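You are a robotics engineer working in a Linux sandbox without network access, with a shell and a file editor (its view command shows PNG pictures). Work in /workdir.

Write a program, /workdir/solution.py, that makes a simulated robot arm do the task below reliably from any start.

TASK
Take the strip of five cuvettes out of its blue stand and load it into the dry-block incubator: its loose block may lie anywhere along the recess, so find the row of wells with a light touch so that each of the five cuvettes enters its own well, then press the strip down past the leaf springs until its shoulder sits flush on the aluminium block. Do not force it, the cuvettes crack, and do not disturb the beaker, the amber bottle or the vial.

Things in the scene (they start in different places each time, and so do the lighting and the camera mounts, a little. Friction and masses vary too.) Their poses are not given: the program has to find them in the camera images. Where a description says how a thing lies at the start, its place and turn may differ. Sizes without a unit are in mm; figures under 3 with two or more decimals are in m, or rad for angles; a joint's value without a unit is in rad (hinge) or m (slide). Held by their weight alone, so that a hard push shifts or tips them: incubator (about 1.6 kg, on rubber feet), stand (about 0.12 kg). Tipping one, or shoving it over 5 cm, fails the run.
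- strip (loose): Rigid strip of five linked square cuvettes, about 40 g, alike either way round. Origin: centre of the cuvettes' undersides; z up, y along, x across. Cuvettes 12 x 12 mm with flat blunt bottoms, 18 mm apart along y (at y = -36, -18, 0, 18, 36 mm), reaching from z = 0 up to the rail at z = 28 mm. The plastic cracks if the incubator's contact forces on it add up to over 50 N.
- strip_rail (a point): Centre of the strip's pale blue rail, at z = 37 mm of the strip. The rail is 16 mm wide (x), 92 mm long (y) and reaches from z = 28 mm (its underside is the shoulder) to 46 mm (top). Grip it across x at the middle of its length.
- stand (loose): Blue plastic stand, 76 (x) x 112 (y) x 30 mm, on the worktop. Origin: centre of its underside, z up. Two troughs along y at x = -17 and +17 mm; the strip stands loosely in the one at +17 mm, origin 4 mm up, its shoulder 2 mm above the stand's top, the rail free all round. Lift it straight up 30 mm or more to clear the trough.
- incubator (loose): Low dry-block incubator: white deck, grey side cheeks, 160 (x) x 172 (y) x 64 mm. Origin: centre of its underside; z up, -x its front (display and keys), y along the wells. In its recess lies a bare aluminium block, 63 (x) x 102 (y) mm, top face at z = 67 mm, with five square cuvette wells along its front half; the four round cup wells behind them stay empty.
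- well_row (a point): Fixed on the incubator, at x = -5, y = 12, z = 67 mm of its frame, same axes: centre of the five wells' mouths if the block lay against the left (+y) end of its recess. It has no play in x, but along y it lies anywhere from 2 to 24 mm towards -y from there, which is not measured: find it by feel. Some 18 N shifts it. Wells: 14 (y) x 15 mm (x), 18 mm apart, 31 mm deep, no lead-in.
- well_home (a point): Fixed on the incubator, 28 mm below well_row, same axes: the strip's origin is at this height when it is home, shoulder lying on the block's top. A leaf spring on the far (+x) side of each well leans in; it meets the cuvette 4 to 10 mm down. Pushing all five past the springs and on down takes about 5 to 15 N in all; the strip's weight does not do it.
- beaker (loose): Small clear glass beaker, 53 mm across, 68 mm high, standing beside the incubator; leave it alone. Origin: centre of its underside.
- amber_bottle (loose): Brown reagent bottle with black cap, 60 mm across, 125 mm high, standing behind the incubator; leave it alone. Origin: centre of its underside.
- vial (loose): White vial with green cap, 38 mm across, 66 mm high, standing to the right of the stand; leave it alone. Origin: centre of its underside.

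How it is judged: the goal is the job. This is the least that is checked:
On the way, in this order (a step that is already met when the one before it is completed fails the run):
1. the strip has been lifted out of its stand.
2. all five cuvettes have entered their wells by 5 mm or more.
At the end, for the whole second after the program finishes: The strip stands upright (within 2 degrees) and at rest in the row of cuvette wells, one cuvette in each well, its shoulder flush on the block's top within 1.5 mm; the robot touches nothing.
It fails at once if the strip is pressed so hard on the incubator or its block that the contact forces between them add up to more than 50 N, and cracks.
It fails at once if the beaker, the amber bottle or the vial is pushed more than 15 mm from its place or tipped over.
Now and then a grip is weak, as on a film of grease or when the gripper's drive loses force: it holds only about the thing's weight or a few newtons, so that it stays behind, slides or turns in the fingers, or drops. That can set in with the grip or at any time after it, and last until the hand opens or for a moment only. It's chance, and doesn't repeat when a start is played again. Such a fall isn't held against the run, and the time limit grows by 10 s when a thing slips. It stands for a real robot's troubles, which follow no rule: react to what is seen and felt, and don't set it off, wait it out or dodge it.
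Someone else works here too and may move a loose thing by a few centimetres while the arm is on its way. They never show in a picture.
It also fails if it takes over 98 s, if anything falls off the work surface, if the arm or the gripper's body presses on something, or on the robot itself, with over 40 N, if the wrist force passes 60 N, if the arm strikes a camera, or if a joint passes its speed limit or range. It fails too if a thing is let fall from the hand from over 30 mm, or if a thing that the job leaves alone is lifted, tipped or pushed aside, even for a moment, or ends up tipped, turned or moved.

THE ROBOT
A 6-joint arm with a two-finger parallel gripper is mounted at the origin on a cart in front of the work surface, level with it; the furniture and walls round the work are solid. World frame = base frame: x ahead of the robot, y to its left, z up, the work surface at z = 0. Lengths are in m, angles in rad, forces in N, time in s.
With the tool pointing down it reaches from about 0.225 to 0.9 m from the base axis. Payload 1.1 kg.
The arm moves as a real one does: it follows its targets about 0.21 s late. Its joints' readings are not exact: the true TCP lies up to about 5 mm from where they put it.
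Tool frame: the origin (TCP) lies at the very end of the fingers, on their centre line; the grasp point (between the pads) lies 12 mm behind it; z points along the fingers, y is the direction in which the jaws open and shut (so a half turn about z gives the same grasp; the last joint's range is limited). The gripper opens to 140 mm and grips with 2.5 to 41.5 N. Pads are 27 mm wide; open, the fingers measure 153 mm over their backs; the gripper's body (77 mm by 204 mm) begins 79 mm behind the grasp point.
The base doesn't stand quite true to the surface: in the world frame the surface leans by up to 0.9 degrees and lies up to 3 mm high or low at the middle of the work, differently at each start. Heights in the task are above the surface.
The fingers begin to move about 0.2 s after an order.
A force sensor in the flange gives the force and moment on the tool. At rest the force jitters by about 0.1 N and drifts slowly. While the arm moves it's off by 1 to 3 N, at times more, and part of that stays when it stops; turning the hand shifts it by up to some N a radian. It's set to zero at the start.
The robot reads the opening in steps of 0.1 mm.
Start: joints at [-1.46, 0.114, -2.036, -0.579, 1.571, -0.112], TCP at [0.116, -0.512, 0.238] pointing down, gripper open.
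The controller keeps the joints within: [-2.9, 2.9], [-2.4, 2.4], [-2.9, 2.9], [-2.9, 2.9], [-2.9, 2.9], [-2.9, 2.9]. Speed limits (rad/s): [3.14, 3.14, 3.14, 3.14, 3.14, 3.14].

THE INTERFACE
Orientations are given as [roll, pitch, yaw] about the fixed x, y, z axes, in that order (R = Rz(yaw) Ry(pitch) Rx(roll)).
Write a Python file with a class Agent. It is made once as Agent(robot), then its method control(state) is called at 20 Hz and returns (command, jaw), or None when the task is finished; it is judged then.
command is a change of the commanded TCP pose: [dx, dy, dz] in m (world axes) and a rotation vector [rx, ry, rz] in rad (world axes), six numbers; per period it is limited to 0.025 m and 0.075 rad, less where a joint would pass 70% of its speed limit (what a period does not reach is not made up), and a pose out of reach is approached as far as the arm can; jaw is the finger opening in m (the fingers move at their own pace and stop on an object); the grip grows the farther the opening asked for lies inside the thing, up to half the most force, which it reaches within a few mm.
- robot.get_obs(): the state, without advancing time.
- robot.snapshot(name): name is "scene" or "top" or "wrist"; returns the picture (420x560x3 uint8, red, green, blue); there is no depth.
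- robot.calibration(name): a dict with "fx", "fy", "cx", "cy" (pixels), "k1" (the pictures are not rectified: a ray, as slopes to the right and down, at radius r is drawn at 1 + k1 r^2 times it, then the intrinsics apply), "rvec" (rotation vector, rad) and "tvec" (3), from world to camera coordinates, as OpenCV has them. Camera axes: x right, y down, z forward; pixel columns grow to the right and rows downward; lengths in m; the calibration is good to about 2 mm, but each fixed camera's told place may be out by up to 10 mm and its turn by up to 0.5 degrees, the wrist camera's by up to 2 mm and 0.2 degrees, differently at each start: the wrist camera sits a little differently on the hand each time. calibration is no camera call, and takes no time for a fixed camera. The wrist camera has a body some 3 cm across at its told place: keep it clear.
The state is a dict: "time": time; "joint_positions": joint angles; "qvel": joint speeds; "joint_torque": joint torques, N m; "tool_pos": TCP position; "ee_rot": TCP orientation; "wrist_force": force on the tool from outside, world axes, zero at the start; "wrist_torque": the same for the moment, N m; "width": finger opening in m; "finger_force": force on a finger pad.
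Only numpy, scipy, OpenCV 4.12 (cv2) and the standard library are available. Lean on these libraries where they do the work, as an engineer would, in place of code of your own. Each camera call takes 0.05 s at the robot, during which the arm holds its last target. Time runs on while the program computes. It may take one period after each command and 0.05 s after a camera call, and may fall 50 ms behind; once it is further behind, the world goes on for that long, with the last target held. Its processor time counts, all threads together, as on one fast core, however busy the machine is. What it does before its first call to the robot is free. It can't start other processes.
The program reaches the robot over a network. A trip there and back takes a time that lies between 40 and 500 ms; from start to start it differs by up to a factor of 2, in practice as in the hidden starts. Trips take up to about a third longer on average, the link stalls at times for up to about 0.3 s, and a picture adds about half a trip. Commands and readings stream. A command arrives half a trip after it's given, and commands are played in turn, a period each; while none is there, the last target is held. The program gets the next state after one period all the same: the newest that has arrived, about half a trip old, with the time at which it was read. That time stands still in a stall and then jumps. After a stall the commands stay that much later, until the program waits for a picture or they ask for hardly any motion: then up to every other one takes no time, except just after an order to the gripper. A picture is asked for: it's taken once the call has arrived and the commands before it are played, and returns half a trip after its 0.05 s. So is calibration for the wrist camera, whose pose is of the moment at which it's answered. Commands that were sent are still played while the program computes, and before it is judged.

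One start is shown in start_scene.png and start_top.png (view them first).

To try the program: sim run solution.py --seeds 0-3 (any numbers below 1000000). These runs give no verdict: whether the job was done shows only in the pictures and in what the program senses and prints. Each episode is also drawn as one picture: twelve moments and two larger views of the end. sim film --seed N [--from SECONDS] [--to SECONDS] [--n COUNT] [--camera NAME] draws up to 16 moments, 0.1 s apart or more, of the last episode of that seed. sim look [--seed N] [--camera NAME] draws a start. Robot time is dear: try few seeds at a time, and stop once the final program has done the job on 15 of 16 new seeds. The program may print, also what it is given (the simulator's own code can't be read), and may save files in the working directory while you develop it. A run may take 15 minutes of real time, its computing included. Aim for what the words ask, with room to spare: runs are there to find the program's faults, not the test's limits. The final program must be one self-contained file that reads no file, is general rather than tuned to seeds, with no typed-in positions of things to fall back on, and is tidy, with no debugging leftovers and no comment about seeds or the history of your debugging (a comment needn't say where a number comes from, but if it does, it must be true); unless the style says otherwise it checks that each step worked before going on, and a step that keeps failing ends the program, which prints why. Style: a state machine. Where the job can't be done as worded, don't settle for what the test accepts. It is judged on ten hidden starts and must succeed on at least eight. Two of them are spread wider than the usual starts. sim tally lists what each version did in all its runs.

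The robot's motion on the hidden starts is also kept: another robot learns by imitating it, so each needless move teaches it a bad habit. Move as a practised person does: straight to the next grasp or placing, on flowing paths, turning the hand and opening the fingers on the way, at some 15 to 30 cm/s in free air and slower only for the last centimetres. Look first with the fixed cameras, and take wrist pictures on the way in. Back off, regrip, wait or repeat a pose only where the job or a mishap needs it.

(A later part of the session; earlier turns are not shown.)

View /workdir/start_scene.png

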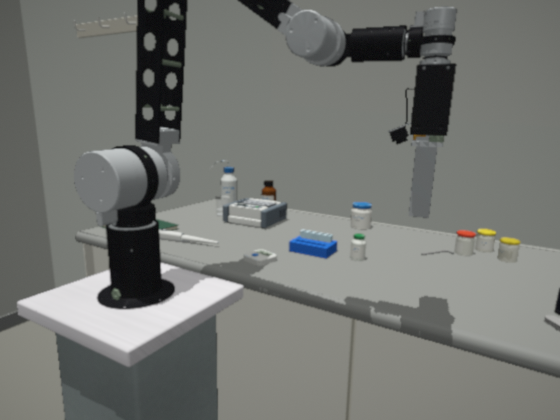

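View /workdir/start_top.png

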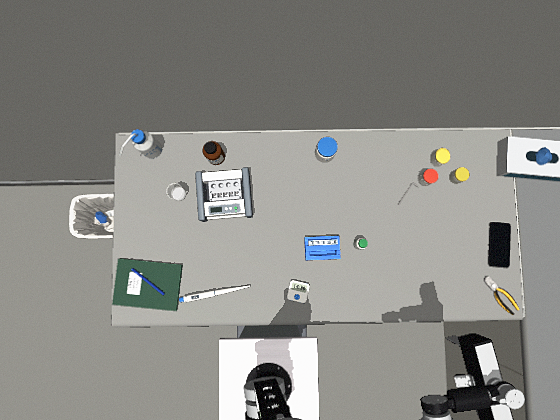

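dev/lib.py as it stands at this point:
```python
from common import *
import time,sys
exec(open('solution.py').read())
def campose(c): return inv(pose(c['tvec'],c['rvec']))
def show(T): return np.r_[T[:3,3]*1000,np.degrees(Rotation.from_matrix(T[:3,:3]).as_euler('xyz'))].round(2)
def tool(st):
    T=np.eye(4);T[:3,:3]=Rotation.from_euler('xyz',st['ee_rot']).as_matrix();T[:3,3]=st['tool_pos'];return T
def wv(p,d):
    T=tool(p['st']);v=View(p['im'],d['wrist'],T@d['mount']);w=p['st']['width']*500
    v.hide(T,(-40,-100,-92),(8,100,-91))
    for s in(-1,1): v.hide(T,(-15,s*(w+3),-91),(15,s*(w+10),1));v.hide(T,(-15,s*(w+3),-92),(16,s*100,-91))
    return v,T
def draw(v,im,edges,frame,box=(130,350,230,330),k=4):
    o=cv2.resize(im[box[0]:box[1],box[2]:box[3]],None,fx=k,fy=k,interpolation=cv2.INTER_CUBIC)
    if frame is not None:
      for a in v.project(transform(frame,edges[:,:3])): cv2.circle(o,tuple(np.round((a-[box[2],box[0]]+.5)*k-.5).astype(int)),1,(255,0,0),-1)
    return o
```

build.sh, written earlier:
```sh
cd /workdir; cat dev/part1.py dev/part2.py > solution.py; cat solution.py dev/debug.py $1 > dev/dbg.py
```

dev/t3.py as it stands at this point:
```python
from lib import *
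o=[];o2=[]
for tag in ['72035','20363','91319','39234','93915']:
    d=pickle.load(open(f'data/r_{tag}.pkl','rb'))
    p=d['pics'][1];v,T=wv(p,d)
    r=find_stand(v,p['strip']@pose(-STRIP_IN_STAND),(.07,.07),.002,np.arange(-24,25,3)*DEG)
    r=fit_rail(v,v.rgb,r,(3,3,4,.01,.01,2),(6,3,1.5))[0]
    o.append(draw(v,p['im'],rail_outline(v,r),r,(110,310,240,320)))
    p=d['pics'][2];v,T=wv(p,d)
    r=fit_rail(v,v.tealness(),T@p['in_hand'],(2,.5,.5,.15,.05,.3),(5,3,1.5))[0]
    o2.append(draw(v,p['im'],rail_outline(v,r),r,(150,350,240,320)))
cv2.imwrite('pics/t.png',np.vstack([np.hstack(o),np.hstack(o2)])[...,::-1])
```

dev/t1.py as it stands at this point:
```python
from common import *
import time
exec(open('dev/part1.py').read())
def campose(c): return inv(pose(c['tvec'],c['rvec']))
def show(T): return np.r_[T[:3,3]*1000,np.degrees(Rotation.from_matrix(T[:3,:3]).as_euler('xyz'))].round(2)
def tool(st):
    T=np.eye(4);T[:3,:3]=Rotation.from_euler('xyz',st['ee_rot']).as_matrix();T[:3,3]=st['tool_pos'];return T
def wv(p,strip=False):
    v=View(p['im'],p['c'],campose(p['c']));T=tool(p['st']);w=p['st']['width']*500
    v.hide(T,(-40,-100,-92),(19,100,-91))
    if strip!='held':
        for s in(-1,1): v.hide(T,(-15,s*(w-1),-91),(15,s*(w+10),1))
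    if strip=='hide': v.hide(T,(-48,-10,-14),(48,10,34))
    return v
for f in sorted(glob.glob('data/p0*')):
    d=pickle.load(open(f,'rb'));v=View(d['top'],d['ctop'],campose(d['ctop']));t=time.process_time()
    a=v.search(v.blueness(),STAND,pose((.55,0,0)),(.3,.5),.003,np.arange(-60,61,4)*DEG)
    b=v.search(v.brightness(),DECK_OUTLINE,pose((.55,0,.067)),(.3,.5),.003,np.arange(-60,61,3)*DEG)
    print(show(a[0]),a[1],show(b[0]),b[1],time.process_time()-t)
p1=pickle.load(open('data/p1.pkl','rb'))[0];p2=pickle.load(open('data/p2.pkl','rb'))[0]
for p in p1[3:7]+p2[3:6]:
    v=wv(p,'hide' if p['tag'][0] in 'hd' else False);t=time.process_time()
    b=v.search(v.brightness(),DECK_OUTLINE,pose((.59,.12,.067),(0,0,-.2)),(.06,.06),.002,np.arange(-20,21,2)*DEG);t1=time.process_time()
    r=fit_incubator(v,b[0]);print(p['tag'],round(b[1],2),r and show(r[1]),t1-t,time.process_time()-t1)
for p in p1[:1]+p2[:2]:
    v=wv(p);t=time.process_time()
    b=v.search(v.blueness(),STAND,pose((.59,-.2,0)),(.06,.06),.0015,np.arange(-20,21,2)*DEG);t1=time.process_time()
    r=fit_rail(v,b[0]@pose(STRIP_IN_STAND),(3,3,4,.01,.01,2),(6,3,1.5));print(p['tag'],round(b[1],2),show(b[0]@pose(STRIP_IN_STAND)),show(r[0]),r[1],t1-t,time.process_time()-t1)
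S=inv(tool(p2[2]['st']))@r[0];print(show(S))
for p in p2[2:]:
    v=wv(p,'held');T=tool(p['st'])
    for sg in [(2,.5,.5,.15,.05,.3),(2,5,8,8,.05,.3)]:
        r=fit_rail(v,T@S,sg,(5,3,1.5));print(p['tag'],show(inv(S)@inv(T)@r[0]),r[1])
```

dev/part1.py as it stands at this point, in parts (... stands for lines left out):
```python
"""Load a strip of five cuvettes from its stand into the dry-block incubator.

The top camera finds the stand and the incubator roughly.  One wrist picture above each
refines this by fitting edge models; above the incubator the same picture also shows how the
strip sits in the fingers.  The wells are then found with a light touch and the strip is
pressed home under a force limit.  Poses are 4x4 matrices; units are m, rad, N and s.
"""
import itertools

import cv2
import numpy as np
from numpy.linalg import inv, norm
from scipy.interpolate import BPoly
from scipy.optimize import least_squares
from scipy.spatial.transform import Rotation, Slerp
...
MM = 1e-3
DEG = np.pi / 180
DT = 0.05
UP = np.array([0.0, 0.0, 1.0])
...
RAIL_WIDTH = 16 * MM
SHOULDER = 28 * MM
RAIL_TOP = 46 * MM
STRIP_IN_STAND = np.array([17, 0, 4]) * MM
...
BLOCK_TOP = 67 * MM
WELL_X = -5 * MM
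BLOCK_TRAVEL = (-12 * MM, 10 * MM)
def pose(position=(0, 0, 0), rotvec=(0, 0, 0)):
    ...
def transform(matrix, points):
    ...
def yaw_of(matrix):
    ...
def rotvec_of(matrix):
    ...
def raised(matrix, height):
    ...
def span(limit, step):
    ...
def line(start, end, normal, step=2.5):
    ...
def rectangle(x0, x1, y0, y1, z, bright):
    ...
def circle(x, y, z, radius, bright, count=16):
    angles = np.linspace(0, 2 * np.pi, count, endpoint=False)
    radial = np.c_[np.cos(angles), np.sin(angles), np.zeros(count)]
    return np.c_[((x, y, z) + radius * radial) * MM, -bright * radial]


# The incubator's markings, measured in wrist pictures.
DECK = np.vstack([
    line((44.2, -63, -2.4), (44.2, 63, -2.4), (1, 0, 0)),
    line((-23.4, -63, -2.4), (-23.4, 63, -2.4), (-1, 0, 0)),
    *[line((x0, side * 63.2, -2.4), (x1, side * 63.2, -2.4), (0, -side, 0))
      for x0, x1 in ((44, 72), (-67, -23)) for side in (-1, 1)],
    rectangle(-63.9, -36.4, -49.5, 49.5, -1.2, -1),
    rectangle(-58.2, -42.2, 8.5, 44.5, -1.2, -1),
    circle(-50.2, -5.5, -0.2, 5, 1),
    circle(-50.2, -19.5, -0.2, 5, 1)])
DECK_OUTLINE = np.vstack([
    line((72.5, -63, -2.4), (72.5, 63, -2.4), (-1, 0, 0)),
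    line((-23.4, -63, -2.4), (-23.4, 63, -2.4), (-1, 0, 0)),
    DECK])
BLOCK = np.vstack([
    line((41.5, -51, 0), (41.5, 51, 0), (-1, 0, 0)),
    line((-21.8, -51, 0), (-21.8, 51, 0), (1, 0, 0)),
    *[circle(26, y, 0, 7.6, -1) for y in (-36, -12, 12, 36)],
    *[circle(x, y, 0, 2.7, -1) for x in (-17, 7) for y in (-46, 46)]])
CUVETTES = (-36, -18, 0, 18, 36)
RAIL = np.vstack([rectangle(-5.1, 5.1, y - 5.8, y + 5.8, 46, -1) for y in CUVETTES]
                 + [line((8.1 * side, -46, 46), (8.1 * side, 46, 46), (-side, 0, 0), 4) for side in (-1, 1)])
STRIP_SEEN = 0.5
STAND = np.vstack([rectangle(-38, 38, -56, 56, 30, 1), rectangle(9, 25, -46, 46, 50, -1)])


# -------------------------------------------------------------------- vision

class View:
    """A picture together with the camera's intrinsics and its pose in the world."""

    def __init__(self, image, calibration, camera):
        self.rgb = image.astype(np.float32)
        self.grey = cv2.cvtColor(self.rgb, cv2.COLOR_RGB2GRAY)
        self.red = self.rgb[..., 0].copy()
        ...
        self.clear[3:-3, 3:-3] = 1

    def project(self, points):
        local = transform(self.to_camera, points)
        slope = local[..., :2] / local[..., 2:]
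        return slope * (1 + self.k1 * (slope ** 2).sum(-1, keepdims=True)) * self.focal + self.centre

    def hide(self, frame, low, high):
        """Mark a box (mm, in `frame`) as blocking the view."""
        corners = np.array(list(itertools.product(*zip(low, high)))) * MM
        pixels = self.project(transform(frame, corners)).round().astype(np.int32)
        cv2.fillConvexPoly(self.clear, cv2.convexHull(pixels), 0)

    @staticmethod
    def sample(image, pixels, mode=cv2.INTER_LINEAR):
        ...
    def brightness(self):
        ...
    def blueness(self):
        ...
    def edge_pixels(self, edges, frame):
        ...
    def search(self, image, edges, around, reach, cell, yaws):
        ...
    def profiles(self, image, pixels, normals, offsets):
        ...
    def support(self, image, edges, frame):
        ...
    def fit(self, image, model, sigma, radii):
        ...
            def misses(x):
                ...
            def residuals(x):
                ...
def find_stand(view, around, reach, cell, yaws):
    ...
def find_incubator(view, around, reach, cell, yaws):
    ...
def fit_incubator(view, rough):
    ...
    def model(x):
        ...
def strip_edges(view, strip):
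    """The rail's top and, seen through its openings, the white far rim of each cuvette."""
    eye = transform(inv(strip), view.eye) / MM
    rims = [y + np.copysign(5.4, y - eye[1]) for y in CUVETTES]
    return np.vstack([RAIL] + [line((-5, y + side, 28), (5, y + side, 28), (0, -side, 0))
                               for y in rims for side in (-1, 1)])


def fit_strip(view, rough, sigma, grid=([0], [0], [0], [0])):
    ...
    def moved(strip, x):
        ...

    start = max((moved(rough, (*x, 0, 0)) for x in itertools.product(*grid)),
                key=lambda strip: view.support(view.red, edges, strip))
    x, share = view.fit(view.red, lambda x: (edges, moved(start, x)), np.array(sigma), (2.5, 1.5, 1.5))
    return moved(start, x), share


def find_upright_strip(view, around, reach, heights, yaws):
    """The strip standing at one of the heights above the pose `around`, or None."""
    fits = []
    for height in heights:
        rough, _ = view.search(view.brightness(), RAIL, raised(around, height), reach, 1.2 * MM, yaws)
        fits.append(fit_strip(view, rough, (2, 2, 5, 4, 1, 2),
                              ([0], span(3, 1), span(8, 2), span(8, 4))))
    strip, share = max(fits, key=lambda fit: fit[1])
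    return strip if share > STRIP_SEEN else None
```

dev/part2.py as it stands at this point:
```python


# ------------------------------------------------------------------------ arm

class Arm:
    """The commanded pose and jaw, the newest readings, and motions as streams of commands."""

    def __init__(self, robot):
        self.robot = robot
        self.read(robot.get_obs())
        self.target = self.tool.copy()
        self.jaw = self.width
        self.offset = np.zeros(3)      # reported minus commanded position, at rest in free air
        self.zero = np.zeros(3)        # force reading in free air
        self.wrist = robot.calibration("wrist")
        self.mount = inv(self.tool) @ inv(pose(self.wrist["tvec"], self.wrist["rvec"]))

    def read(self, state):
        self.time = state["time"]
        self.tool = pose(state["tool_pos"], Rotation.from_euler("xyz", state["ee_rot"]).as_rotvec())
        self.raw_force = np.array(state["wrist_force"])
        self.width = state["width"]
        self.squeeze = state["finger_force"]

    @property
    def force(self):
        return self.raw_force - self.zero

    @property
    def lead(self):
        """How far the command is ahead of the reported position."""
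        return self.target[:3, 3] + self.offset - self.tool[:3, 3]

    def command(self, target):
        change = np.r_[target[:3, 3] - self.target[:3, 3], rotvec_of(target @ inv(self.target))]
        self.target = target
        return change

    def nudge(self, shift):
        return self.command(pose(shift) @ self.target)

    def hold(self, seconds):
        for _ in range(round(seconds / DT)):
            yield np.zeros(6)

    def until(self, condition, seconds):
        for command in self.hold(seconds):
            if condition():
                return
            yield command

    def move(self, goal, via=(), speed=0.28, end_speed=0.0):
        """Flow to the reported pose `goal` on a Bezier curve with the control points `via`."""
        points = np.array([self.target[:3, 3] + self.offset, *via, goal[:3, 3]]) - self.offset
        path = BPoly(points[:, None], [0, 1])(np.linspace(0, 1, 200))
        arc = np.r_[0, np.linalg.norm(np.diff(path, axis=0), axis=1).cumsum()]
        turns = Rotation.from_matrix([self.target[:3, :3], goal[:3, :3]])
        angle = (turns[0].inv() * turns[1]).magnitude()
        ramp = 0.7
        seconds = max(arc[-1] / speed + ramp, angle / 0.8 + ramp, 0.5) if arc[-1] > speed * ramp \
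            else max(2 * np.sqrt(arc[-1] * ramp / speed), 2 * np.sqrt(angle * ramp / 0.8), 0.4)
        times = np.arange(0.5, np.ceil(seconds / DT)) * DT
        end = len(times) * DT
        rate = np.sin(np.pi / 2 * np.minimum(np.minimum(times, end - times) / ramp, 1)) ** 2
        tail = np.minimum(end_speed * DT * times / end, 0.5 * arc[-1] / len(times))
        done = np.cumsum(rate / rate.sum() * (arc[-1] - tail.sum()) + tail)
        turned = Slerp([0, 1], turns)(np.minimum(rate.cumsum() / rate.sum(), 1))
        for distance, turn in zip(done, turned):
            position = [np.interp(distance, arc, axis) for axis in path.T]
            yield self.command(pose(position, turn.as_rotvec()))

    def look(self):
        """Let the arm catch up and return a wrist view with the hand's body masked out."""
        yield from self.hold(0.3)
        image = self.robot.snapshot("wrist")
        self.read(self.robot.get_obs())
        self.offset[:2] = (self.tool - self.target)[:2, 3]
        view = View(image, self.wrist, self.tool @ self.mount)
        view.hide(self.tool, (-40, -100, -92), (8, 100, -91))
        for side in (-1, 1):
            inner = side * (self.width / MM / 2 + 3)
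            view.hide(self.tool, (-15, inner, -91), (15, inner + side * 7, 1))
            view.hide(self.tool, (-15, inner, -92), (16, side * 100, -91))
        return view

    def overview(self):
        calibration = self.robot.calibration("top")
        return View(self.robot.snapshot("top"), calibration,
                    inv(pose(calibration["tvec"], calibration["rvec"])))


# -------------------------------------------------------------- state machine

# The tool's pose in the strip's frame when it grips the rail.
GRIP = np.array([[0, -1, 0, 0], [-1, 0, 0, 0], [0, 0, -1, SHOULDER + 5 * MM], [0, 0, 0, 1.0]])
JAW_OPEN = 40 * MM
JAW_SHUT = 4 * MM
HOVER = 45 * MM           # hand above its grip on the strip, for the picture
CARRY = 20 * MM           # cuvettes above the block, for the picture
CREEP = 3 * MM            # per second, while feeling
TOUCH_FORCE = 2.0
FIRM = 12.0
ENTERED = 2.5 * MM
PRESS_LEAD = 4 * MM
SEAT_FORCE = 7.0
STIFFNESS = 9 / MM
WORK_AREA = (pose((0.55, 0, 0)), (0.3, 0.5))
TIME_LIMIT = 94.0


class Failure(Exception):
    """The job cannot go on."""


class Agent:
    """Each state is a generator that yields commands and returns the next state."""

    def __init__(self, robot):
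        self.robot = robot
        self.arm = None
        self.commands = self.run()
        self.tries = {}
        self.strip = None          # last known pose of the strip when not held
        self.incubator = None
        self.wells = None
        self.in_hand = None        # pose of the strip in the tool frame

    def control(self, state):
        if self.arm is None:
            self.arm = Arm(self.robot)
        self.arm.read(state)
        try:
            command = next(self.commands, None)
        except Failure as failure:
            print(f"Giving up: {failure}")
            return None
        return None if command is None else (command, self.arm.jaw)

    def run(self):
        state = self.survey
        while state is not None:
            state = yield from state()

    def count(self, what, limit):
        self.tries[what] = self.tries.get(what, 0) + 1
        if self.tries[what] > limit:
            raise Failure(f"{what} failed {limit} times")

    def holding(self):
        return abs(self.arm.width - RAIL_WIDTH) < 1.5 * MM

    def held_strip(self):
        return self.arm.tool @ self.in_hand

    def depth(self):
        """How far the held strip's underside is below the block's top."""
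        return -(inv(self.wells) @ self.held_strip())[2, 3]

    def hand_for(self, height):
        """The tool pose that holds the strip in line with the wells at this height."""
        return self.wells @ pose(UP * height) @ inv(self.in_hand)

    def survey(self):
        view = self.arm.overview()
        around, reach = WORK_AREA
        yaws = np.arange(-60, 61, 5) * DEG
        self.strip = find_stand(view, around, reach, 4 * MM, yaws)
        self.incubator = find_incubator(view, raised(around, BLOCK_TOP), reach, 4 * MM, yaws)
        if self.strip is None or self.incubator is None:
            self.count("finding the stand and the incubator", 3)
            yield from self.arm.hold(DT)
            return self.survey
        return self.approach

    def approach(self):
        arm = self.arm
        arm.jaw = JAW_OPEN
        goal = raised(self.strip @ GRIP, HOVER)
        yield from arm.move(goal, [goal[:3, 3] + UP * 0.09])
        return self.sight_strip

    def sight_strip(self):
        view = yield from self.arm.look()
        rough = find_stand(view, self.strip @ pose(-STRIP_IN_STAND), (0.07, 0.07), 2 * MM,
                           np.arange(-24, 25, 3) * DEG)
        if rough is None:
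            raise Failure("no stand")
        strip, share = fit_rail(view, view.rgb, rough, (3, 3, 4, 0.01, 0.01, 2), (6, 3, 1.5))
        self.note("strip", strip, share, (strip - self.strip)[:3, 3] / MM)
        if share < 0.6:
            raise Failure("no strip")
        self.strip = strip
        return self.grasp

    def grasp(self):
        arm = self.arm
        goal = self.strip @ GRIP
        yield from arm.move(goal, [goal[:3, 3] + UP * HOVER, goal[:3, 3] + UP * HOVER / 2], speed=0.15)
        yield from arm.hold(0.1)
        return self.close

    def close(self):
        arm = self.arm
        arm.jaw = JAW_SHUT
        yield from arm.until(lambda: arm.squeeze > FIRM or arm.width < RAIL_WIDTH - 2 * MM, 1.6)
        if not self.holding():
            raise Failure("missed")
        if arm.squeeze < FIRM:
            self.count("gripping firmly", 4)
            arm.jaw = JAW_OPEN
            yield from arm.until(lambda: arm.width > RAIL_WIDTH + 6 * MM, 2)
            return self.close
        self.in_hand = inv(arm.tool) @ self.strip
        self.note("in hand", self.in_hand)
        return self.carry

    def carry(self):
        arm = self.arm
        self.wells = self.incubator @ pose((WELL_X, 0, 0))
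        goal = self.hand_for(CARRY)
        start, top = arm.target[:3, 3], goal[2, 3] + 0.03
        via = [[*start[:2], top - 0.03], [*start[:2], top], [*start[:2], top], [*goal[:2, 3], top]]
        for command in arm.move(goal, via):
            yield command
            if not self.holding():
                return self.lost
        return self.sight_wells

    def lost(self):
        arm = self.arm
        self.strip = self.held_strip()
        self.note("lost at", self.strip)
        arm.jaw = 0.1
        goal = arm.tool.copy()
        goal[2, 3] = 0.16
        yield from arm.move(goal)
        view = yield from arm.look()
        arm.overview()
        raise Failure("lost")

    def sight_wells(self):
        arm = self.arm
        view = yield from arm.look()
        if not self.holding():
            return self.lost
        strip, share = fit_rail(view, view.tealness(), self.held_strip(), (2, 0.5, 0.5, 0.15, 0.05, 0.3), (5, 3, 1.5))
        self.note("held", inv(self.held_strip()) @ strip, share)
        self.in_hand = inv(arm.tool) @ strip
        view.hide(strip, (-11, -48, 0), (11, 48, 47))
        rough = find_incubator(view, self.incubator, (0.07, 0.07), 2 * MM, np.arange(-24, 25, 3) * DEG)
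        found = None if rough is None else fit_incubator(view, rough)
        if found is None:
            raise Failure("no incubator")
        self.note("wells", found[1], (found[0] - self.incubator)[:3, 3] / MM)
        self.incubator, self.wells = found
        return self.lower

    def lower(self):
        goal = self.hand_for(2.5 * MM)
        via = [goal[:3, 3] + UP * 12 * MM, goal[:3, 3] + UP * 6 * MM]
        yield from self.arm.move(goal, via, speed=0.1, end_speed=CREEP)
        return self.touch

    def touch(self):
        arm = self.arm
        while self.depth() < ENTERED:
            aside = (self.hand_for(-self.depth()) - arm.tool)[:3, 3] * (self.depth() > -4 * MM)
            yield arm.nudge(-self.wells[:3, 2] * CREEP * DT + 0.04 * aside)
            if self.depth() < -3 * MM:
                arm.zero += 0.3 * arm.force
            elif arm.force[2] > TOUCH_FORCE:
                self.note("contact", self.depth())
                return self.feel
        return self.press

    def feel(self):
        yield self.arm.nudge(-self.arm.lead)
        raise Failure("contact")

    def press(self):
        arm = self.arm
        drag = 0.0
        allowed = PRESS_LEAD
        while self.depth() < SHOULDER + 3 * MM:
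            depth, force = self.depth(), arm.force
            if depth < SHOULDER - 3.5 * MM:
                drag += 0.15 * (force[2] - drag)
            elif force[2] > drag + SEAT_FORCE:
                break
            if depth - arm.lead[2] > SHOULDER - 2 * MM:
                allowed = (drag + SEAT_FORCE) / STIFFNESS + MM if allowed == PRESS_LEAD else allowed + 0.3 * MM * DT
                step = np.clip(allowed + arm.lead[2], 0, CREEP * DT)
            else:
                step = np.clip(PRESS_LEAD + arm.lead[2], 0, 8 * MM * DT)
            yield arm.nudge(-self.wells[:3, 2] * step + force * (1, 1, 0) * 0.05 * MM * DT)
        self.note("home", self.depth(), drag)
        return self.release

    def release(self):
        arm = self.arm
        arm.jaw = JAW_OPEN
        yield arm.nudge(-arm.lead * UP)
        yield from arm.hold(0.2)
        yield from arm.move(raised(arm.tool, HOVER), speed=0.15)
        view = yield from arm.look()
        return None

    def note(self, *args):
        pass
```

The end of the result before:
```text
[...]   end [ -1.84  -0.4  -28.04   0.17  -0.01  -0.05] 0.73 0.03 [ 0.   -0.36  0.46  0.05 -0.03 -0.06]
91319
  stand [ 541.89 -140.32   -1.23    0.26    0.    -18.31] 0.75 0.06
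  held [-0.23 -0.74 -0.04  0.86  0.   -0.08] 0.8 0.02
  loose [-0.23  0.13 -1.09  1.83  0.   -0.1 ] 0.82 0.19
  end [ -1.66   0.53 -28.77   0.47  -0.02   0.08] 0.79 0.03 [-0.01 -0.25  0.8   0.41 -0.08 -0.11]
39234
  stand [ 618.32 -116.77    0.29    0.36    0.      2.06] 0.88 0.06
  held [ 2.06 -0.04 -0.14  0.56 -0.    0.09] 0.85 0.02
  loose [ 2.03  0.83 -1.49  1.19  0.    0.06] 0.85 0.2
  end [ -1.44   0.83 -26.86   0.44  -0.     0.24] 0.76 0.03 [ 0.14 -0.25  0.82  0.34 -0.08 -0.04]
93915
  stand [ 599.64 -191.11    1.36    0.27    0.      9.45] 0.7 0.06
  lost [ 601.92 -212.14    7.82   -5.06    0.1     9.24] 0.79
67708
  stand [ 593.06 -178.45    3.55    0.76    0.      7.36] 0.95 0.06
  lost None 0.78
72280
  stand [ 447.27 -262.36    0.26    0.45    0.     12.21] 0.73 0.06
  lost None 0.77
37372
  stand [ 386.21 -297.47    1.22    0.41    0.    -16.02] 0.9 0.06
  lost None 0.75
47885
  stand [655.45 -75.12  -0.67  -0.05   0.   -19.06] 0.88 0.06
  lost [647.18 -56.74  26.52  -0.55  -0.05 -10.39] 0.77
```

```bash
cd /workdir; cat > dev/t5.py <<'E'
from lib import *
truth={'72035':(.07,.12,-1.0),'20363':(-.59+.38,-.98-.09,.8-.08),'91319':(.29-.26,-.02-.58,-.5-.38),'39234':(np.nan,np.nan,-1)}
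truth['72035']=(.07+.17,.12+.01,-1+.13)
its=[]
for tag in truth:
    d=pickle.load(open(f'data/r_{tag}.pkl','rb'));p=d['pics'][2];v,T=wv(p,d)
    S=T@p['in_hand'];v2,_=wv(p,d);v2.hide(S,(-12,-50,-5),(12,50,47))
    i,w=fit_incubator(v2,find_incubator(v2,p['inc'],(.07,.07),.002,span(24,3)*DEG))
    tilt=np.arcsin(w[2,1]-S[2,1]);pv=pose(UP*.037);its.append((v,S,S@pv@pose(rotvec=(tilt,0,0))@inv(pv),truth[tag],tilt))
for ry,rz in [(5.4,28),(5.5,28.5),(5.2,28.5),(5.2,29),(5.5,29),(5,29.5),(5.7,28)]:
    def strip_edges(view, strip):
        return np.vstack([RAIL] + [line((-5, y+ry + side, rz), (5, y+ry + side, rz), (0, -side, 0)) for y in CUVETTES for side in (-1, 1)])
    e=[];l=[]
    for v,S,S2,t,tilt in its:
        r,sh=fit_strip(v,S2,(2,1,1,.25,.05,.3),(span(2,1),span(2,1),[0],[0]));e.append(show(inv(S)@r)[:3]-t)
        r,sh=fit_strip(v,r,(2,3,3,5,.05,.3));l.append(show(inv(S2)@r)[3])
    print(ry,rz,np.array(e).T.round(2).tolist(),l and np.array(l))
E
python3 dev/t5.py
```

```text
5.4 28 [[-0.21, 0.71, -0.26, nan], [-0.16, 0.16, -0.14, nan], [0.02, 0.16, 0.84, 0.86]] [0.76 0.84 1.17 0.62]
5.5 28.5 [[-0.21, 0.71, -0.26, nan], [-0.16, 0.16, -0.14, nan], [0.02, 0.16, 0.84, 0.86]] [0.76 0.84 1.17 0.62]
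5.2 28.5 [[-0.21, 0.71, -0.26, nan], [-0.16, 0.16, -0.14, nan], [0.02, 0.16, 0.84, 0.86]] [0.76 0.84 1.17 0.62]
5.2 29 [[-0.21, 0.71, -0.26, nan], [-0.16, 0.16, -0.14, nan], [0.02, 0.16, 0.84, 0.86]] [0.76 0.84 1.17 0.62]
5.5 29 [[-0.21, 0.71, -0.26, nan], [-0.16, 0.16, -0.14, nan], [0.02, 0.16, 0.84, 0.86]] [0.76 0.84 1.17 0.62]
5 29.5 [[-0.21, 0.71, -0.26, nan], [-0.16, 0.16, -0.14, nan], [0.02, 0.16, 0.84, 0.86]] [0.76 0.84 1.17 0.62]
5.7 28 [[-0.21, 0.71, -0.26, nan], [-0.16, 0.16, -0.14, nan], [0.02, 0.16, 0.84, 0.86]] [0.76 0.84 1.17 0.62]
```

```bash
cd /workdir; sed -i 's/^    e=\[\];l=\[\]/    import lib;lib.strip_edges=strip_edges;e=[];l=[]/' dev/t5.py; python3 dev/t5.py
```

```text
5.4 28 [[-0.21, 0.71, -0.26, nan], [-0.16, 0.16, -0.14, nan], [0.02, 0.16, 0.84, 0.86]] [0.76 0.84 1.17 0.62]
5.5 28.5 [[-0.22, 0.73, -0.26, nan], [-0.49, -0.12, -0.4, nan], [0.12, -0.03, 0.7, 0.46]] [-0.04  0.18  0.48 -0.08]
5.2 28.5 [[-0.22, 0.72, -0.26, nan], [-0.04, 0.27, -0.07, nan], [-0.19, -0.12, 0.66, 0.64]] [0.81 0.89 1.25 0.66]
5.2 29 [[-0.22, 0.74, -0.26, nan], [-0.25, 0.12, -0.17, nan], [-0.15, -0.35, 0.37, 0.29]] [0.38 0.44 0.74 0.19]
5.5 29 [[-0.21, 0.74, -0.26, nan], [-0.6, -0.24, -0.59, nan], [-0.06, -0.31, 0.56, 0.27]] [-0.49 -0.29 -0.02 -0.54]
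5 29.5 [[-0.22, 0.74, -0.27, nan], [-0.16, 0.23, -0.03, nan], [-0.35, -0.66, -0.02, 0.12]] [0.54 0.55 0.53 0.17]
5.7 28 [[-0.22, 0.73, -0.26, nan], [-0.64, -0.23, -0.51, nan], [0.46, 0.28, 0.98, 0.68]] [ 0.1   0.14  0.51 -0.07]
```

```bash
cd /workdir; python3 - <<'E'
s=open('dev/part1.py').read()
s=s.replace("np.copysign(5.4","np.copysign(5.2").replace("(-5, y + side, 28), (5, y + side, 28)","(-5, y + side, 29), (5, y + side, 29)")
a=s.index("def find_upright_strip")
s=s[:a]+'''def find_upright_strip(view, around, reach, heights, yaws):
    """The strip standing at one of the heights above the pose `around`, or None."""
    def refine(rough):
        return fit_strip(view, rough, (2, 2, 5, 4, 1, 2), ([0], span(3, 1), span(8, 2), span(12, 4)))

    def best(roughs):
        return max(map(refine, roughs), key=lambda fit: fit[1])

    image, edges = view.brightness(), np.vstack([RAIL, RAIL_ENDS])
    strip, _ = best(view.search(image, edges, raised(around, height), reach, 1.2 * MM, yaws)[0]
                    for height in heights)
    strip, share = best(strip @ pose((0, shift * MM, 0)) for shift in CUVETTES[1:-1])
    return strip if share > STRIP_SEEN else None
'''
s=s.replace("STRIP_SEEN = 0.5\n","RAIL_ENDS = np.vstack([line((-8, 46 * end, 46), (8, 46 * end, 46), (0, -end, 0), 1) for end in (-1, 1)])\n")
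s=s.replace("class View:","STRIP_SEEN = 0.5   # share of the strip's edges that must be found\n\n\nclass View:").replace("vision\n\nSTRIP","vision\n\nSTRIP")
open('dev/part1.py','w').write(s)

s=open('dev/part2.py').read()
a=s.index("    def move(self");b=s.index("    def look(")
s=s[:a]+'''    def move(self, goal, via=(), speed=0.28, end_speed=0.0):
        """Flow to the reported pose `goal` along a Bezier curve with the control points `via`."""
        points = np.array([self.target[:3, 3] + self.offset, *via, goal[:3, 3]]) - self.offset
        path = BPoly(points[:, None], [0, 1])(np.linspace(0, 1, 200))
        arc = np.r_[0, norm(np.diff(path, axis=0), axis=1).cumsum()]
        turns = Rotation.from_matrix([self.target[:3, :3], goal[:3, :3]])
        cruise = max(arc[-1] / speed, (turns[0].inv() * turns[1]).magnitude() / TURN_SPEED, 0.05)
        count = int(np.ceil((cruise + RAMP if cruise > RAMP else 2 * np.sqrt(cruise * RAMP)) / DT))
        ticks = np.arange(count) + 0.5
        rate = np.sin(np.pi / 2 * np.minimum(np.minimum(ticks, count - ticks) * DT / RAMP, 1)) ** 2
        share = np.minimum(rate.cumsum() / rate.sum(), 1)
        tail = np.cumsum(end_speed * DT * ticks / count)
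        # The hand turns in mid-path, clear of what it leaves and of what it approaches.
        turned = Slerp([0, 1], turns)((1 - np.cos(np.pi * share)) / 2)
        for distance, turn in zip(share * (arc[-1] - tail[-1]) + tail, turned):
            position = [np.interp(distance, arc, axis) for axis in path.T]
            yield self.command(pose(position, turn.as_rotvec()))

'''+s[b:]
s=s.replace("class Arm:","RAMP = 0.7          # time to speed up or slow down\nTURN_SPEED = 0.6\n\n\nclass Arm:")
a=s.index("# -------------------------------------------------------------- state machine")
s=s[:a]+'''# -------------------------------------------------------------- state machine

# The tool's pose in the strip's frame when it grips the rail, fingertips clear of the shoulder.
GRIP = np.array([[0, -1, 0, 0], [-1, 0, 0, 0], [0, 0, -1, SHOULDER + 5 * MM], [0, 0, 0, 1.0]])
JAW_OPEN = 40 * MM
JAW_SHUT = 4 * MM
FIRM = 12.0               # finger force of a sound grip
HOVER = 45 * MM           # hand above its grip on the strip, for the picture
CARRY = 20 * MM           # cuvettes above the block, for the picture
SEARCH_HEIGHT = 0.15      # hand above the bench, to look for something that is missing
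NEAR = 30 * MM            # a thing seen further off than this gets a closer look
CREEP = 3 * MM            # per second, while feeling
TOUCH_FORCE = 2.0         # counts as contact
SLIDE_FORCE = 3.5         # held while sliding over the block
SEAT_FORCE = 8.0          # on top of the springs' drag, shows that the shoulder is down
FORCE_LIMIT = 24.0
ENTERED = 2.5 * MM        # depth that shows that the cuvettes are in the wells
PRESS_SPEED = 10 * MM
PRESS_LEAD = 4 * MM       # the command never leads by much more, which bounds the force
STIFFNESS = 9 / MM        # of the arm, pressing down
WORK_AREA = (pose((0.55, 0, 0)), (0.32, 0.55))
WRIST_SEARCH = ((0.08, 0.08), 2 * MM, span(30, 3) * DEG)


class Failure(Exception):
    """The job cannot go on."""


def sweep(incubator, wells):
    """Poses in which to try the wells: close by first, then all along the block's travel."""
    y = (inv(incubator) @ wells)[1, 3]
    corners = np.array([(0, 0), (0, 3), (0, -3), (2, -3), (2, 3), (-2, 3), (-2, -3), (0, -3)]) * MM
    corners = np.vstack([corners, [(0, end - y) for end in BLOCK_TRAVEL]])
    for start, end in zip(corners, corners[1:]):
        for x, y in np.linspace(start, end, int(norm(end - start) / (CREEP * DT)), endpoint=False):
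            yield wells @ pose((x, y, 0))


class Agent:
    """Each state is a generator that yields commands and returns the next state.

    survey > approach > sight_strip > reach > close > carry > sight_wells > lower > touch
    > press > release > check.  The states feel, regrip, withdraw and recover deal with mishaps.
    """

    def __init__(self, robot):
        self.robot = robot
        self.arm = None
        self.commands = self.run()
        self.mishaps = Counter()
        self.strip = None          # last known pose of the strip when it was not held
        self.place = "stand"       # where that is: "stand", "wells" or "elsewhere"
        self.grip = GRIP.copy()
        self.in_hand = None        # pose of the held strip in the tool frame
        self.incubator = None
        self.wells = None
        self.sweep = None
        self.seated = False        # the shoulder was felt to meet the block

    def control(self, state):
        if self.arm is None:
            self.arm = Arm(self.robot)
        self.arm.read(state)
        try:
            command = next(self.commands, None)
        except Failure as failure:
            print(f"Giving up: {failure}.")
            return None
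        return None if command is None else (command, self.arm.jaw)

    def run(self):
        state = self.survey
        while state is not None:
            state = yield from state()
        print("The strip is home.")

    def mishap(self, what, limit):
        """Report a step that did not work; it may do so `limit` times."""
        self.mishaps[what] += 1
        if self.mishaps[what] > limit:
            raise Failure(f"{what}, {self.mishaps[what]} times")
        print(f"{self.arm.time:.1f} s: {what}")

    def holding(self):
        return abs(self.arm.width - RAIL_WIDTH) < 1.5 * MM

    def held_strip(self):
        return self.arm.tool @ self.in_hand

    def depth(self):
        """How far the held strip's underside is below the block's top."""
        return -(inv(self.wells) @ self.held_strip())[2, 3]

    def hand_for(self, height):
        """The tool pose that holds the strip in line with the wells at this height."""
        return self.wells @ pose(UP * height) @ inv(self.in_hand)

    def far_from(self, goal):
        return norm((goal - self.arm.tool)[:2, 3]) > NEAR

    # States on the way to the grip.

    def survey(self):
        """Find the stand and the incubator with the top camera."""
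        view = self.arm.overview()
        around, reach = WORK_AREA
        yaws = span(60, 5) * DEG
        self.strip = find_stand(view, around, reach, 4 * MM, yaws)
        self.incubator = find_incubator(view, raised(around, BLOCK_TOP), reach, 4 * MM, yaws)
        if self.strip is None or self.incubator is None:
            self.mishap("the top camera does not show the stand and the incubator", 2)
            yield from self.arm.hold(0.5)
            return self.survey
        return self.approach

    def approach(self):
        """Go above the strip, setting the jaws on the way."""
        arm = self.arm
        arm.jaw = JAW_OPEN
        goal = raised(self.strip @ self.grip, HOVER)
        arch = min(0.09, 0.4 * norm((goal - arm.target)[:2, 3]))
        yield from arm.move(goal, [goal[:3, 3] + UP * arch])
        return self.sight_strip

    def sight_strip(self):
        """Measure the strip's pose in a wrist picture."""
        view = yield from self.arm.look()
        strip = None
        if self.place == "stand":
            rough = find_stand(view, self.strip @ pose(-STRIP_IN_STAND), *WRIST_SEARCH)
            if rough is not None:
                fitted, share = fit_strip(view, rough, (2, 2, 4, 0.3, 0.1, 2),
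                                          (span(2, 1), span(3, 1), span(4, 2), [0]))
                strip = fitted if share > STRIP_SEEN else None
        if strip is None:
            self.place = "elsewhere"
            level = pose(self.strip[:3, 3], UP * yaw_of(self.strip))
            strip = find_upright_strip(view, level, (0.05, 0.05), span(12, 12) * MM, span(20, 4) * DEG)
        self.note("strip", strip, self.place)
        if strip is None:
            self.mishap("the strip is not where it was expected", 2)
            return self.recover
        shift = (strip - self.strip)[:3, 3]
        if self.wells is None and norm(shift) < 20 * MM:
            # A small shift is the top camera's error, and applies to the incubator as well.
            self.incubator = pose(shift) @ self.incubator
        self.strip = strip
        if self.far_from(strip):
            self.mishap("the strip has moved", 4)
            return self.approach
        return self.reach

    def reach(self):
        """Lower the open fingers round the rail."""
        arm = self.arm
        goal = self.strip @ self.grip
        above = UP * (arm.target - goal)[2, 3]
        arm.zero = arm.raw_force
        for command in itertools.chain(
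                arm.move(goal, [goal[:3, 3] + above, goal[:3, 3] + above / 2], speed=0.15), arm.hold(0.1)):
            yield command
            if arm.force[2] > 12:
                self.mishap("the fingers met something on the way down", 2)
                return self.approach
        return self.close

    def close(self):
        """Grip the rail, and check the opening and the finger force."""
        arm = self.arm
        arm.jaw = JAW_SHUT
        yield from arm.until(lambda: arm.squeeze > FIRM or arm.width < RAIL_WIDTH - 2 * MM, 1.6)
        if not self.holding():
            self.mishap("the fingers missed the rail", 2)
            arm.jaw = JAW_OPEN
            yield from arm.hold(0.3)
            return self.approach
        if arm.squeeze < FIRM:
            return self.regrip
        self.in_hand = inv(arm.tool) @ self.strip
        self.note("in hand", self.in_hand)
        return self.press if self.place == "wells" else self.carry

    def regrip(self):
        """The grip is weak while the strip still stands in its place: open and take it afresh."""
        self.mishap("the grip is weak", 4)
        self.arm.jaw = JAW_OPEN
        yield from self.arm.hold(0.3)
        return self.reach

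    def recover(self):
        """Look from higher up for a strip that has fallen or gone, near its last known place."""
        arm = self.arm
        arm.jaw = JAW_OPEN
        spot = self.strip[:3, 3] * (1, 1, 0)
        around = pose(spot, UP * yaw_of(self.strip))
        goal = raised(around @ pose((0, 30 * MM, 0)) @ GRIP, SEARCH_HEIGHT - GRIP[2, 3])
        yield from arm.move(goal, [[*arm.target[:2, 3], SEARCH_HEIGHT]])
        view = yield from arm.look()
        strip = find_upright_strip(view, around @ pose((0, -20 * MM, 0)), (0.1, 0.13),
                                   np.linspace(0, BLOCK_TOP, 5), span(60, 4) * DEG)
        self.note("recovered", strip)
        if strip is None:
            raise Failure("the strip is not to be seen standing upright, so its rail cannot be gripped")
        self.strip, self.place = strip, "elsewhere"
        return self.approach

    # States with the strip in hand.

    def carry(self):
        """Lift the strip straight out and swing it over the wells."""
        arm = self.arm
        self.wells = self.incubator @ pose((WELL_X, 0, 0))
        goal = self.hand_for(CARRY)
        start = arm.target[:3, 3]
        top = max(goal[2, 3], start[2] + 15 * MM)
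        arch = 0.07 * norm(goal[:2, 3] - start[:2])
        via = [[*start[:2], top], [*start[:2], top + arch], [*goal[:2, 3], top + arch]]
        for command in arm.move(goal, via):
            yield command
            if arm.squeeze < FIRM and arm.target[2, 3] < start[2] + 20 * MM:
                return self.regrip
            if not self.holding():
                return self.dropped()
        return self.sight_wells

    def dropped(self):
        """The state to go to when the strip has left the fingers."""
        self.mishap("the strip slipped out of the fingers", 3)
        last = self.held_strip()
        if norm((last - self.strip)[:2, 3]) < 15 * MM:
            return self.approach
        self.strip = last
        return self.recover

    def sight_wells(self):
        """Measure, in one wrist picture, the wells and how the strip sits in the fingers."""
        arm = self.arm
        view = yield from arm.look()
        if not self.holding():
            return self.dropped()
        strip = self.held_strip()
        beside = view.without(strip, (-12, -50, -5), (12, 50, 47))
        rough = find_incubator(beside, self.incubator, *WRIST_SEARCH)
        found = None if rough is None else fit_incubator(beside, rough)
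        if found is None:
            self.mishap("the wrist camera does not show the incubator", 2)
            yield from arm.move(raised(arm.tool, 50 * MM))
            return self.sight_wells
        self.note("wells", found[1], (found[0] - self.incubator)[:3, 3] / MM)
        self.incubator, self.wells = found
        if self.far_from(self.wells) or self.depth() < -2 * CARRY:
            self.mishap("the incubator has moved", 4)
            yield from arm.move(self.hand_for(CARRY))
            return self.sight_wells

        # Unless it has slipped, the strip is as level as the bench that both stood on.
        pitch = np.arcsin(self.wells[2, 1] - strip[2, 1]) / DEG
        fitted, share = fit_strip(view, strip, (2, 1, 1, 0.25, 0.05, 0.3),
                                  (span(2, 1), span(2, 1), [0], [pitch]))
        self.note("held", inv(strip) @ fitted, share)
        if share < 0.68:
            slipped, better = fit_strip(view, fitted, (1, 2, 2, 3, 0.05, 0.3),
                                        ([0], span(7, 1), span(13.5, 1.5), span(16, 4)))
            self.note("slipped", inv(strip) @ slipped, better)
            if better > share + 0.05:
                fitted, share = slipped, better
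        if share < 0.4:
            self.mishap("the wrist camera does not show the strip in the fingers", 2)
            return self.sight_wells
        self.in_hand = inv(arm.tool) @ fitted
        self.grip[0, 3] = inv(self.in_hand)[0, 3]
        self.sweep = sweep(self.incubator, self.wells)
        return self.lower

    def lower(self):
        """Line the strip up with the wells on the way down to just above the block."""
        goal = self.hand_for(2.5 * MM)
        via = [goal[:3, 3] + UP * 12 * MM, goal[:3, 3] + UP * 6 * MM]
        yield from self.arm.move(goal, via, speed=0.1, end_speed=CREEP)
        return self.touch

    def touch(self):
        """Creep down until the cuvettes are in the wells or touch the block's top."""
        arm = self.arm
        while self.depth() < ENTERED:
            depth = self.depth()
            aside = (self.hand_for(-depth) - arm.tool)[:3, 3] * (depth > -4 * MM)
            yield arm.nudge(-self.wells[:3, 2] * CREEP * DT + 0.04 * aside)
            if not self.holding():
                return self.release
            if depth < -3 * MM:
                arm.zero = arm.zero + 0.3 * arm.force
            elif arm.force[2] > TOUCH_FORCE:
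                self.note("contact", self.depth())
                return self.feel
        return self.press

    def feel(self):
        """Slide lightly over the block until the cuvettes sink into the wells."""
        arm = self.arm
        yield arm.nudge(-UP * (arm.lead[2] + MM))
        yield from arm.hold(0.6)
        level = self.depth()
        for wells in self.sweep:
            step = (wells - self.wells)[:3, 3]
            self.wells = wells
            yield arm.nudge(step + UP * (arm.force[2] - SLIDE_FORCE) * 0.12 * MM * DT)
            sunk = self.depth() - level
            caught = arm.force @ step < -6 * norm(step)
            if caught or sunk > MM or (sunk > 0.3 * MM and arm.force[2] < 1.2):
                here = self.held_strip()[:3, 3] + (0 if caught else 0.5 * MM) * step / norm(step)
                back = (here - wells[:3, 3]) * (1, 1, 0) - caught * 0.7 * MM * step / norm(step)
                self.wells = pose(back) @ wells
                self.note("sunk", sunk, caught, self.wells)
                yield arm.nudge(back)
                yield from arm.hold(0.6)
                return self.touch
            if norm(arm.force) > FORCE_LIMIT or not self.holding():
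                break
        return self.withdraw

    def withdraw(self):
        """Lift off the block for a fresh look."""
        self.mishap("the wells were not found by feel", 2)
        yield from self.arm.move(raised(self.arm.tool, CARRY + self.depth()), speed=0.1)
        return self.sight_wells

    def press(self):
        """Push past the springs until the shoulder is felt, giving way to sideways forces."""
        arm = self.arm
        drag = urge = 0.0
        depth = self.depth()
        self.seated = False
        while True:
            advance, depth, force = self.depth() - depth, self.depth(), arm.force
            if depth < SHOULDER - 3.5 * MM:
                drag += 0.15 * (force[2] - drag)
            elif force[2] > drag + SEAT_FORCE:
                self.seated = abs(depth - SHOULDER) < 2.5 * MM
                break
            if depth < 4 * MM and force[2] > SEAT_FORCE and self.place != "wells":
                return self.feel
            slipping = arm.squeeze < FIRM and depth > 6 * MM or not self.holding()
            if slipping or depth > SHOULDER + 3 * MM or force[2] > FORCE_LIMIT or urge > 2 * MM:
                break
            urge = max(urge + (0.5 if advance < 0.03 * MM else -0.5) * MM * DT, 0)
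            seat_lead = (drag + SEAT_FORCE) / STIFFNESS + 1.2 * MM
            lead = urge + np.interp(depth, SHOULDER - np.array([8, 3]) * MM, [PRESS_LEAD, seat_lead])
            step = np.clip(lead + arm.lead[2], 0, PRESS_SPEED * DT)
            yield arm.nudge(-self.wells[:3, 2] * step + force * (1, 1, 0) * 0.05 * MM * DT)
        self.note("home", self.depth(), drag, self.seated)
        return self.release

    def release(self):
        """Take the force off, let go and rise clear."""
        arm = self.arm
        arm.jaw = JAW_OPEN
        yield arm.nudge(-UP * arm.lead[2])
        yield from arm.hold(0.2)
        rise = max(self.wells[2, 3] + RAIL_TOP + 8 * MM - arm.tool[2, 3], 25 * MM)
        yield from arm.move(raised(arm.tool, rise), speed=0.15)
        return self.check

    def check(self):
        """See whether the shoulder lies on the block; if not, take the strip again."""
        view = yield from self.arm.look()
        found = fit_incubator(view.without(self.wells, (-10, -48, 0), (10, 48, 20)), self.incubator)
        if found is not None:
            self.incubator, self.wells = found
        strip, share = fit_strip(view, self.wells, (1, 1, 2, 1, 1, 0.5),
                                 (span(1.5, 1.5), span(1, 1), np.arange(-30, 3, 1.5), [0]))
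        depth = -(inv(self.wells) @ strip)[2, 3]
        self.note("check", inv(self.wells) @ strip, share, found is not None)
        if self.seated and share > STRIP_SEEN and depth > SHOULDER - 2.5 * MM:
            return None
        self.mishap("the strip is not home after pressing", 4)
        self.seated = False
        if share > STRIP_SEEN and depth > ENTERED:
            self.strip, self.place = self.wells @ pose(-UP * depth), "wells"
            return self.reach
        self.strip, self.place = self.wells, "elsewhere"
        return self.approach

    def note(self, *args):
        pass
'''
s=s.replace('''        view.hide(self.tool, (-40, -100, -92), (8, 100, -91))''','''        view = view.without(self.tool, (-40, -100, -92), (8, 100, -91))''').replace("            view.hide(self.tool","            view = view.without(self.tool")
s=s.replace("np.linalg.norm","norm")
open('dev/part2.py','w').write(s)
s=open('dev/part1.py').read()
s=s.replace('''    def hide(self, frame, low, high):
        """Mark a box (mm, in `frame`) as blocking the view."""''','''    def without(self, frame, low, high):
        """This view less what a box (mm, in `frame`) hides."""''').replace('''        cv2.fillConvexPoly(self.clear, cv2.convexHull(pixels), 0)
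''','''        view = copy.copy(self)
        view.clear = cv2.fillConvexPoly(self.clear.copy(), cv2.convexHull(pixels), 0)
        return view
''').replace("import itertools\n","import copy\nimport itertools\nfrom collections import Counter\n")
open('dev/part1.py','w').write(s)
E
cat >> dev/lib.py <<'E'
def _hide(v,*a): v.clear=v.without(*a).clear
View.hide=_hide
E
sh dev/build.sh; python3 dev/t4.py | grep -B2 lost; sim run dev/dbg.py --seeds 10-13
```

```text
93915
  stand [ 599.58 -190.98    0.46    0.21    0.      9.56] 0.73 0.06
  lost None 1.04
67708
  stand [ 593.05 -178.45    3.07    0.63    0.      7.36] 0.95 0.06
  lost None 1.07
72280
  stand [ 447.26 -262.34   -0.07    0.38    0.     12.23] 0.77 0.06
  lost None 1.04
37372
  stand [ 386.18 -297.54    1.14    0.29    0.    -16.02] 0.91 0.06
  lost None 1.07
47885
  stand [655.44 -75.1   -0.93  -0.13   0.   -19.06] 0.88 0.06
  lost [647.21 -56.7   26.75  -0.47  -0.09 -10.35] 1.07
seed 10: ran (22.01 s, 0.53 s of it while the program computed)
  peaks (forces smoothed over 0.04 s; joint_speed as a share of its limit): {'wrist_N': 16.45, 'joint_speed': 0.26}
  printed:
    0.00 approach
    3.52 sight_strip
        strip [ 476.98 -230.35    0.62    0.25    0.     -2.87] stand
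    4.35 reach
    5.53 close
        in hand [   0.12    0.1    33.99 -179.87   -0.01  -90.  ]
    6.28 carry
    8.43 sight_wells
        wells [608.36  79.17  64.8    0.2    0.3  -12.03] [ 1.32 -0.46  1.16]
        held [ 1.86  0.13  0.78  0.42  0.   -0.09] 0.8326
    9.25 lower
    10.03 touch
    12.59 press
        home 0.028 2.5769 True
    18.40 release
    19.65 check
        check [ -1.61   0.27 -28.58   0.28  -0.04  -0.02] 0.7611 True
    The strip is home.
    tag 31045
seed 11: ran (20.14 s, 0.56 s of it while the program computed)
  peaks (forces smoothed over 0.04 s; joint_speed as a share of its limit): {'wrist_N': 14.24, 'joint_speed': 0.3}
  printed:
    0.00 approach
    3.42 sight_strip
        strip [ 528.13 -233.35   -2.03    0.1     0.     18.11] stand
    4.09 reach
    5.27 close
        in hand [  -0.01    0.24   34.11 -179.85   -0.01  -90.  ]
    5.87 carry
    8.52 sight_wells
        wells [593.29 230.62  59.85   0.16  -0.02 -16.18] [ 8.19  0.17 -1.1 ]
        held [-0.12  0.09  0.07  0.3   0.   -0.05] 0.7965
    9.19 lower
    10.09 touch
    12.43 press
        home 0.0287 2.0332 True
    16.73 release
    17.98 check
        check [ -1.68   0.78 -29.11   0.45  -0.04   0.1 ] 0.8363 True
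    The strip is home.
    tag 44325
seed 12: ran (21.11 s, 0.53 s of it while the program computed)
  peaks (forces smoothed over 0.04 s; joint_speed as a share of its limit): {'wrist_N': 14.08, 'joint_speed': 0.28}
  printed:
    0.00 approach
    3.62 sight_strip
        strip [ 570.55 -208.21    4.99    0.12   -0.     16.  ] stand
    4.32 reach
    5.44 close
        in hand [   0.09    0.25   34.09 -179.86   -0.01  -90.  ]
    6.03 carry
    8.53 sight_wells
        wells [601.22 227.32  65.5    0.01  -0.17 -11.05] [-3.28 -1.33 -2.47]
        held [ 0.74  0.31 -0.37  0.23  0.   -0.03] 0.8274
    9.22 lower
    10.12 touch
    12.47 press
        home 0.0287 1.6772 True
    17.72 release
    18.93 check
        check [ -1.86   0.25 -28.57   0.53  -0.06   0.14] 0.7566 True
    The strip is home.
    tag 69612
seed 13: ran (21.22 s, 0.53 s of it while the program computed)
  peaks (forces smoothed over 0.04 s; joint_speed as a share of its limit): {'wrist_N': 13.91, 'joint_speed': 0.29}
  printed:
    0.00 approach
    4.11 sight_strip
        strip [624.09 -75.7    1.54   0.1   -0.    16.62] stand
    4.88 reach
    6.04 close
        in hand [   0.07    0.26   34.1  -179.86   -0.02  -90.  ]
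    6.69 carry
    8.95 sight_wells
        wells [597.08 285.32  66.09   0.09   0.3   -8.18] [-0.22 -1.46  1.54]
        held [-0.57  0.26 -0.19  0.37  0.   -0.17] 0.7965
    9.68 lower
    10.58 touch
    12.98 press
        home 0.0279 1.665 True
    17.79 release
    18.98 check
        check [ -1.54   1.19 -29.47   0.87  -0.02   0.03] 0.7699 True
    The strip is home.
    tag 99202
seed 10 drawn, picture: /workdir/pics/film_18_10.png
seed 11 drawn, picture: /workdir/pics/film_18_11.png
seed 12 drawn, picture: /workdir/pics/film_18_12.png
seed 13 drawn, picture: /workdir/pics/film_18_13.png
4 run
```

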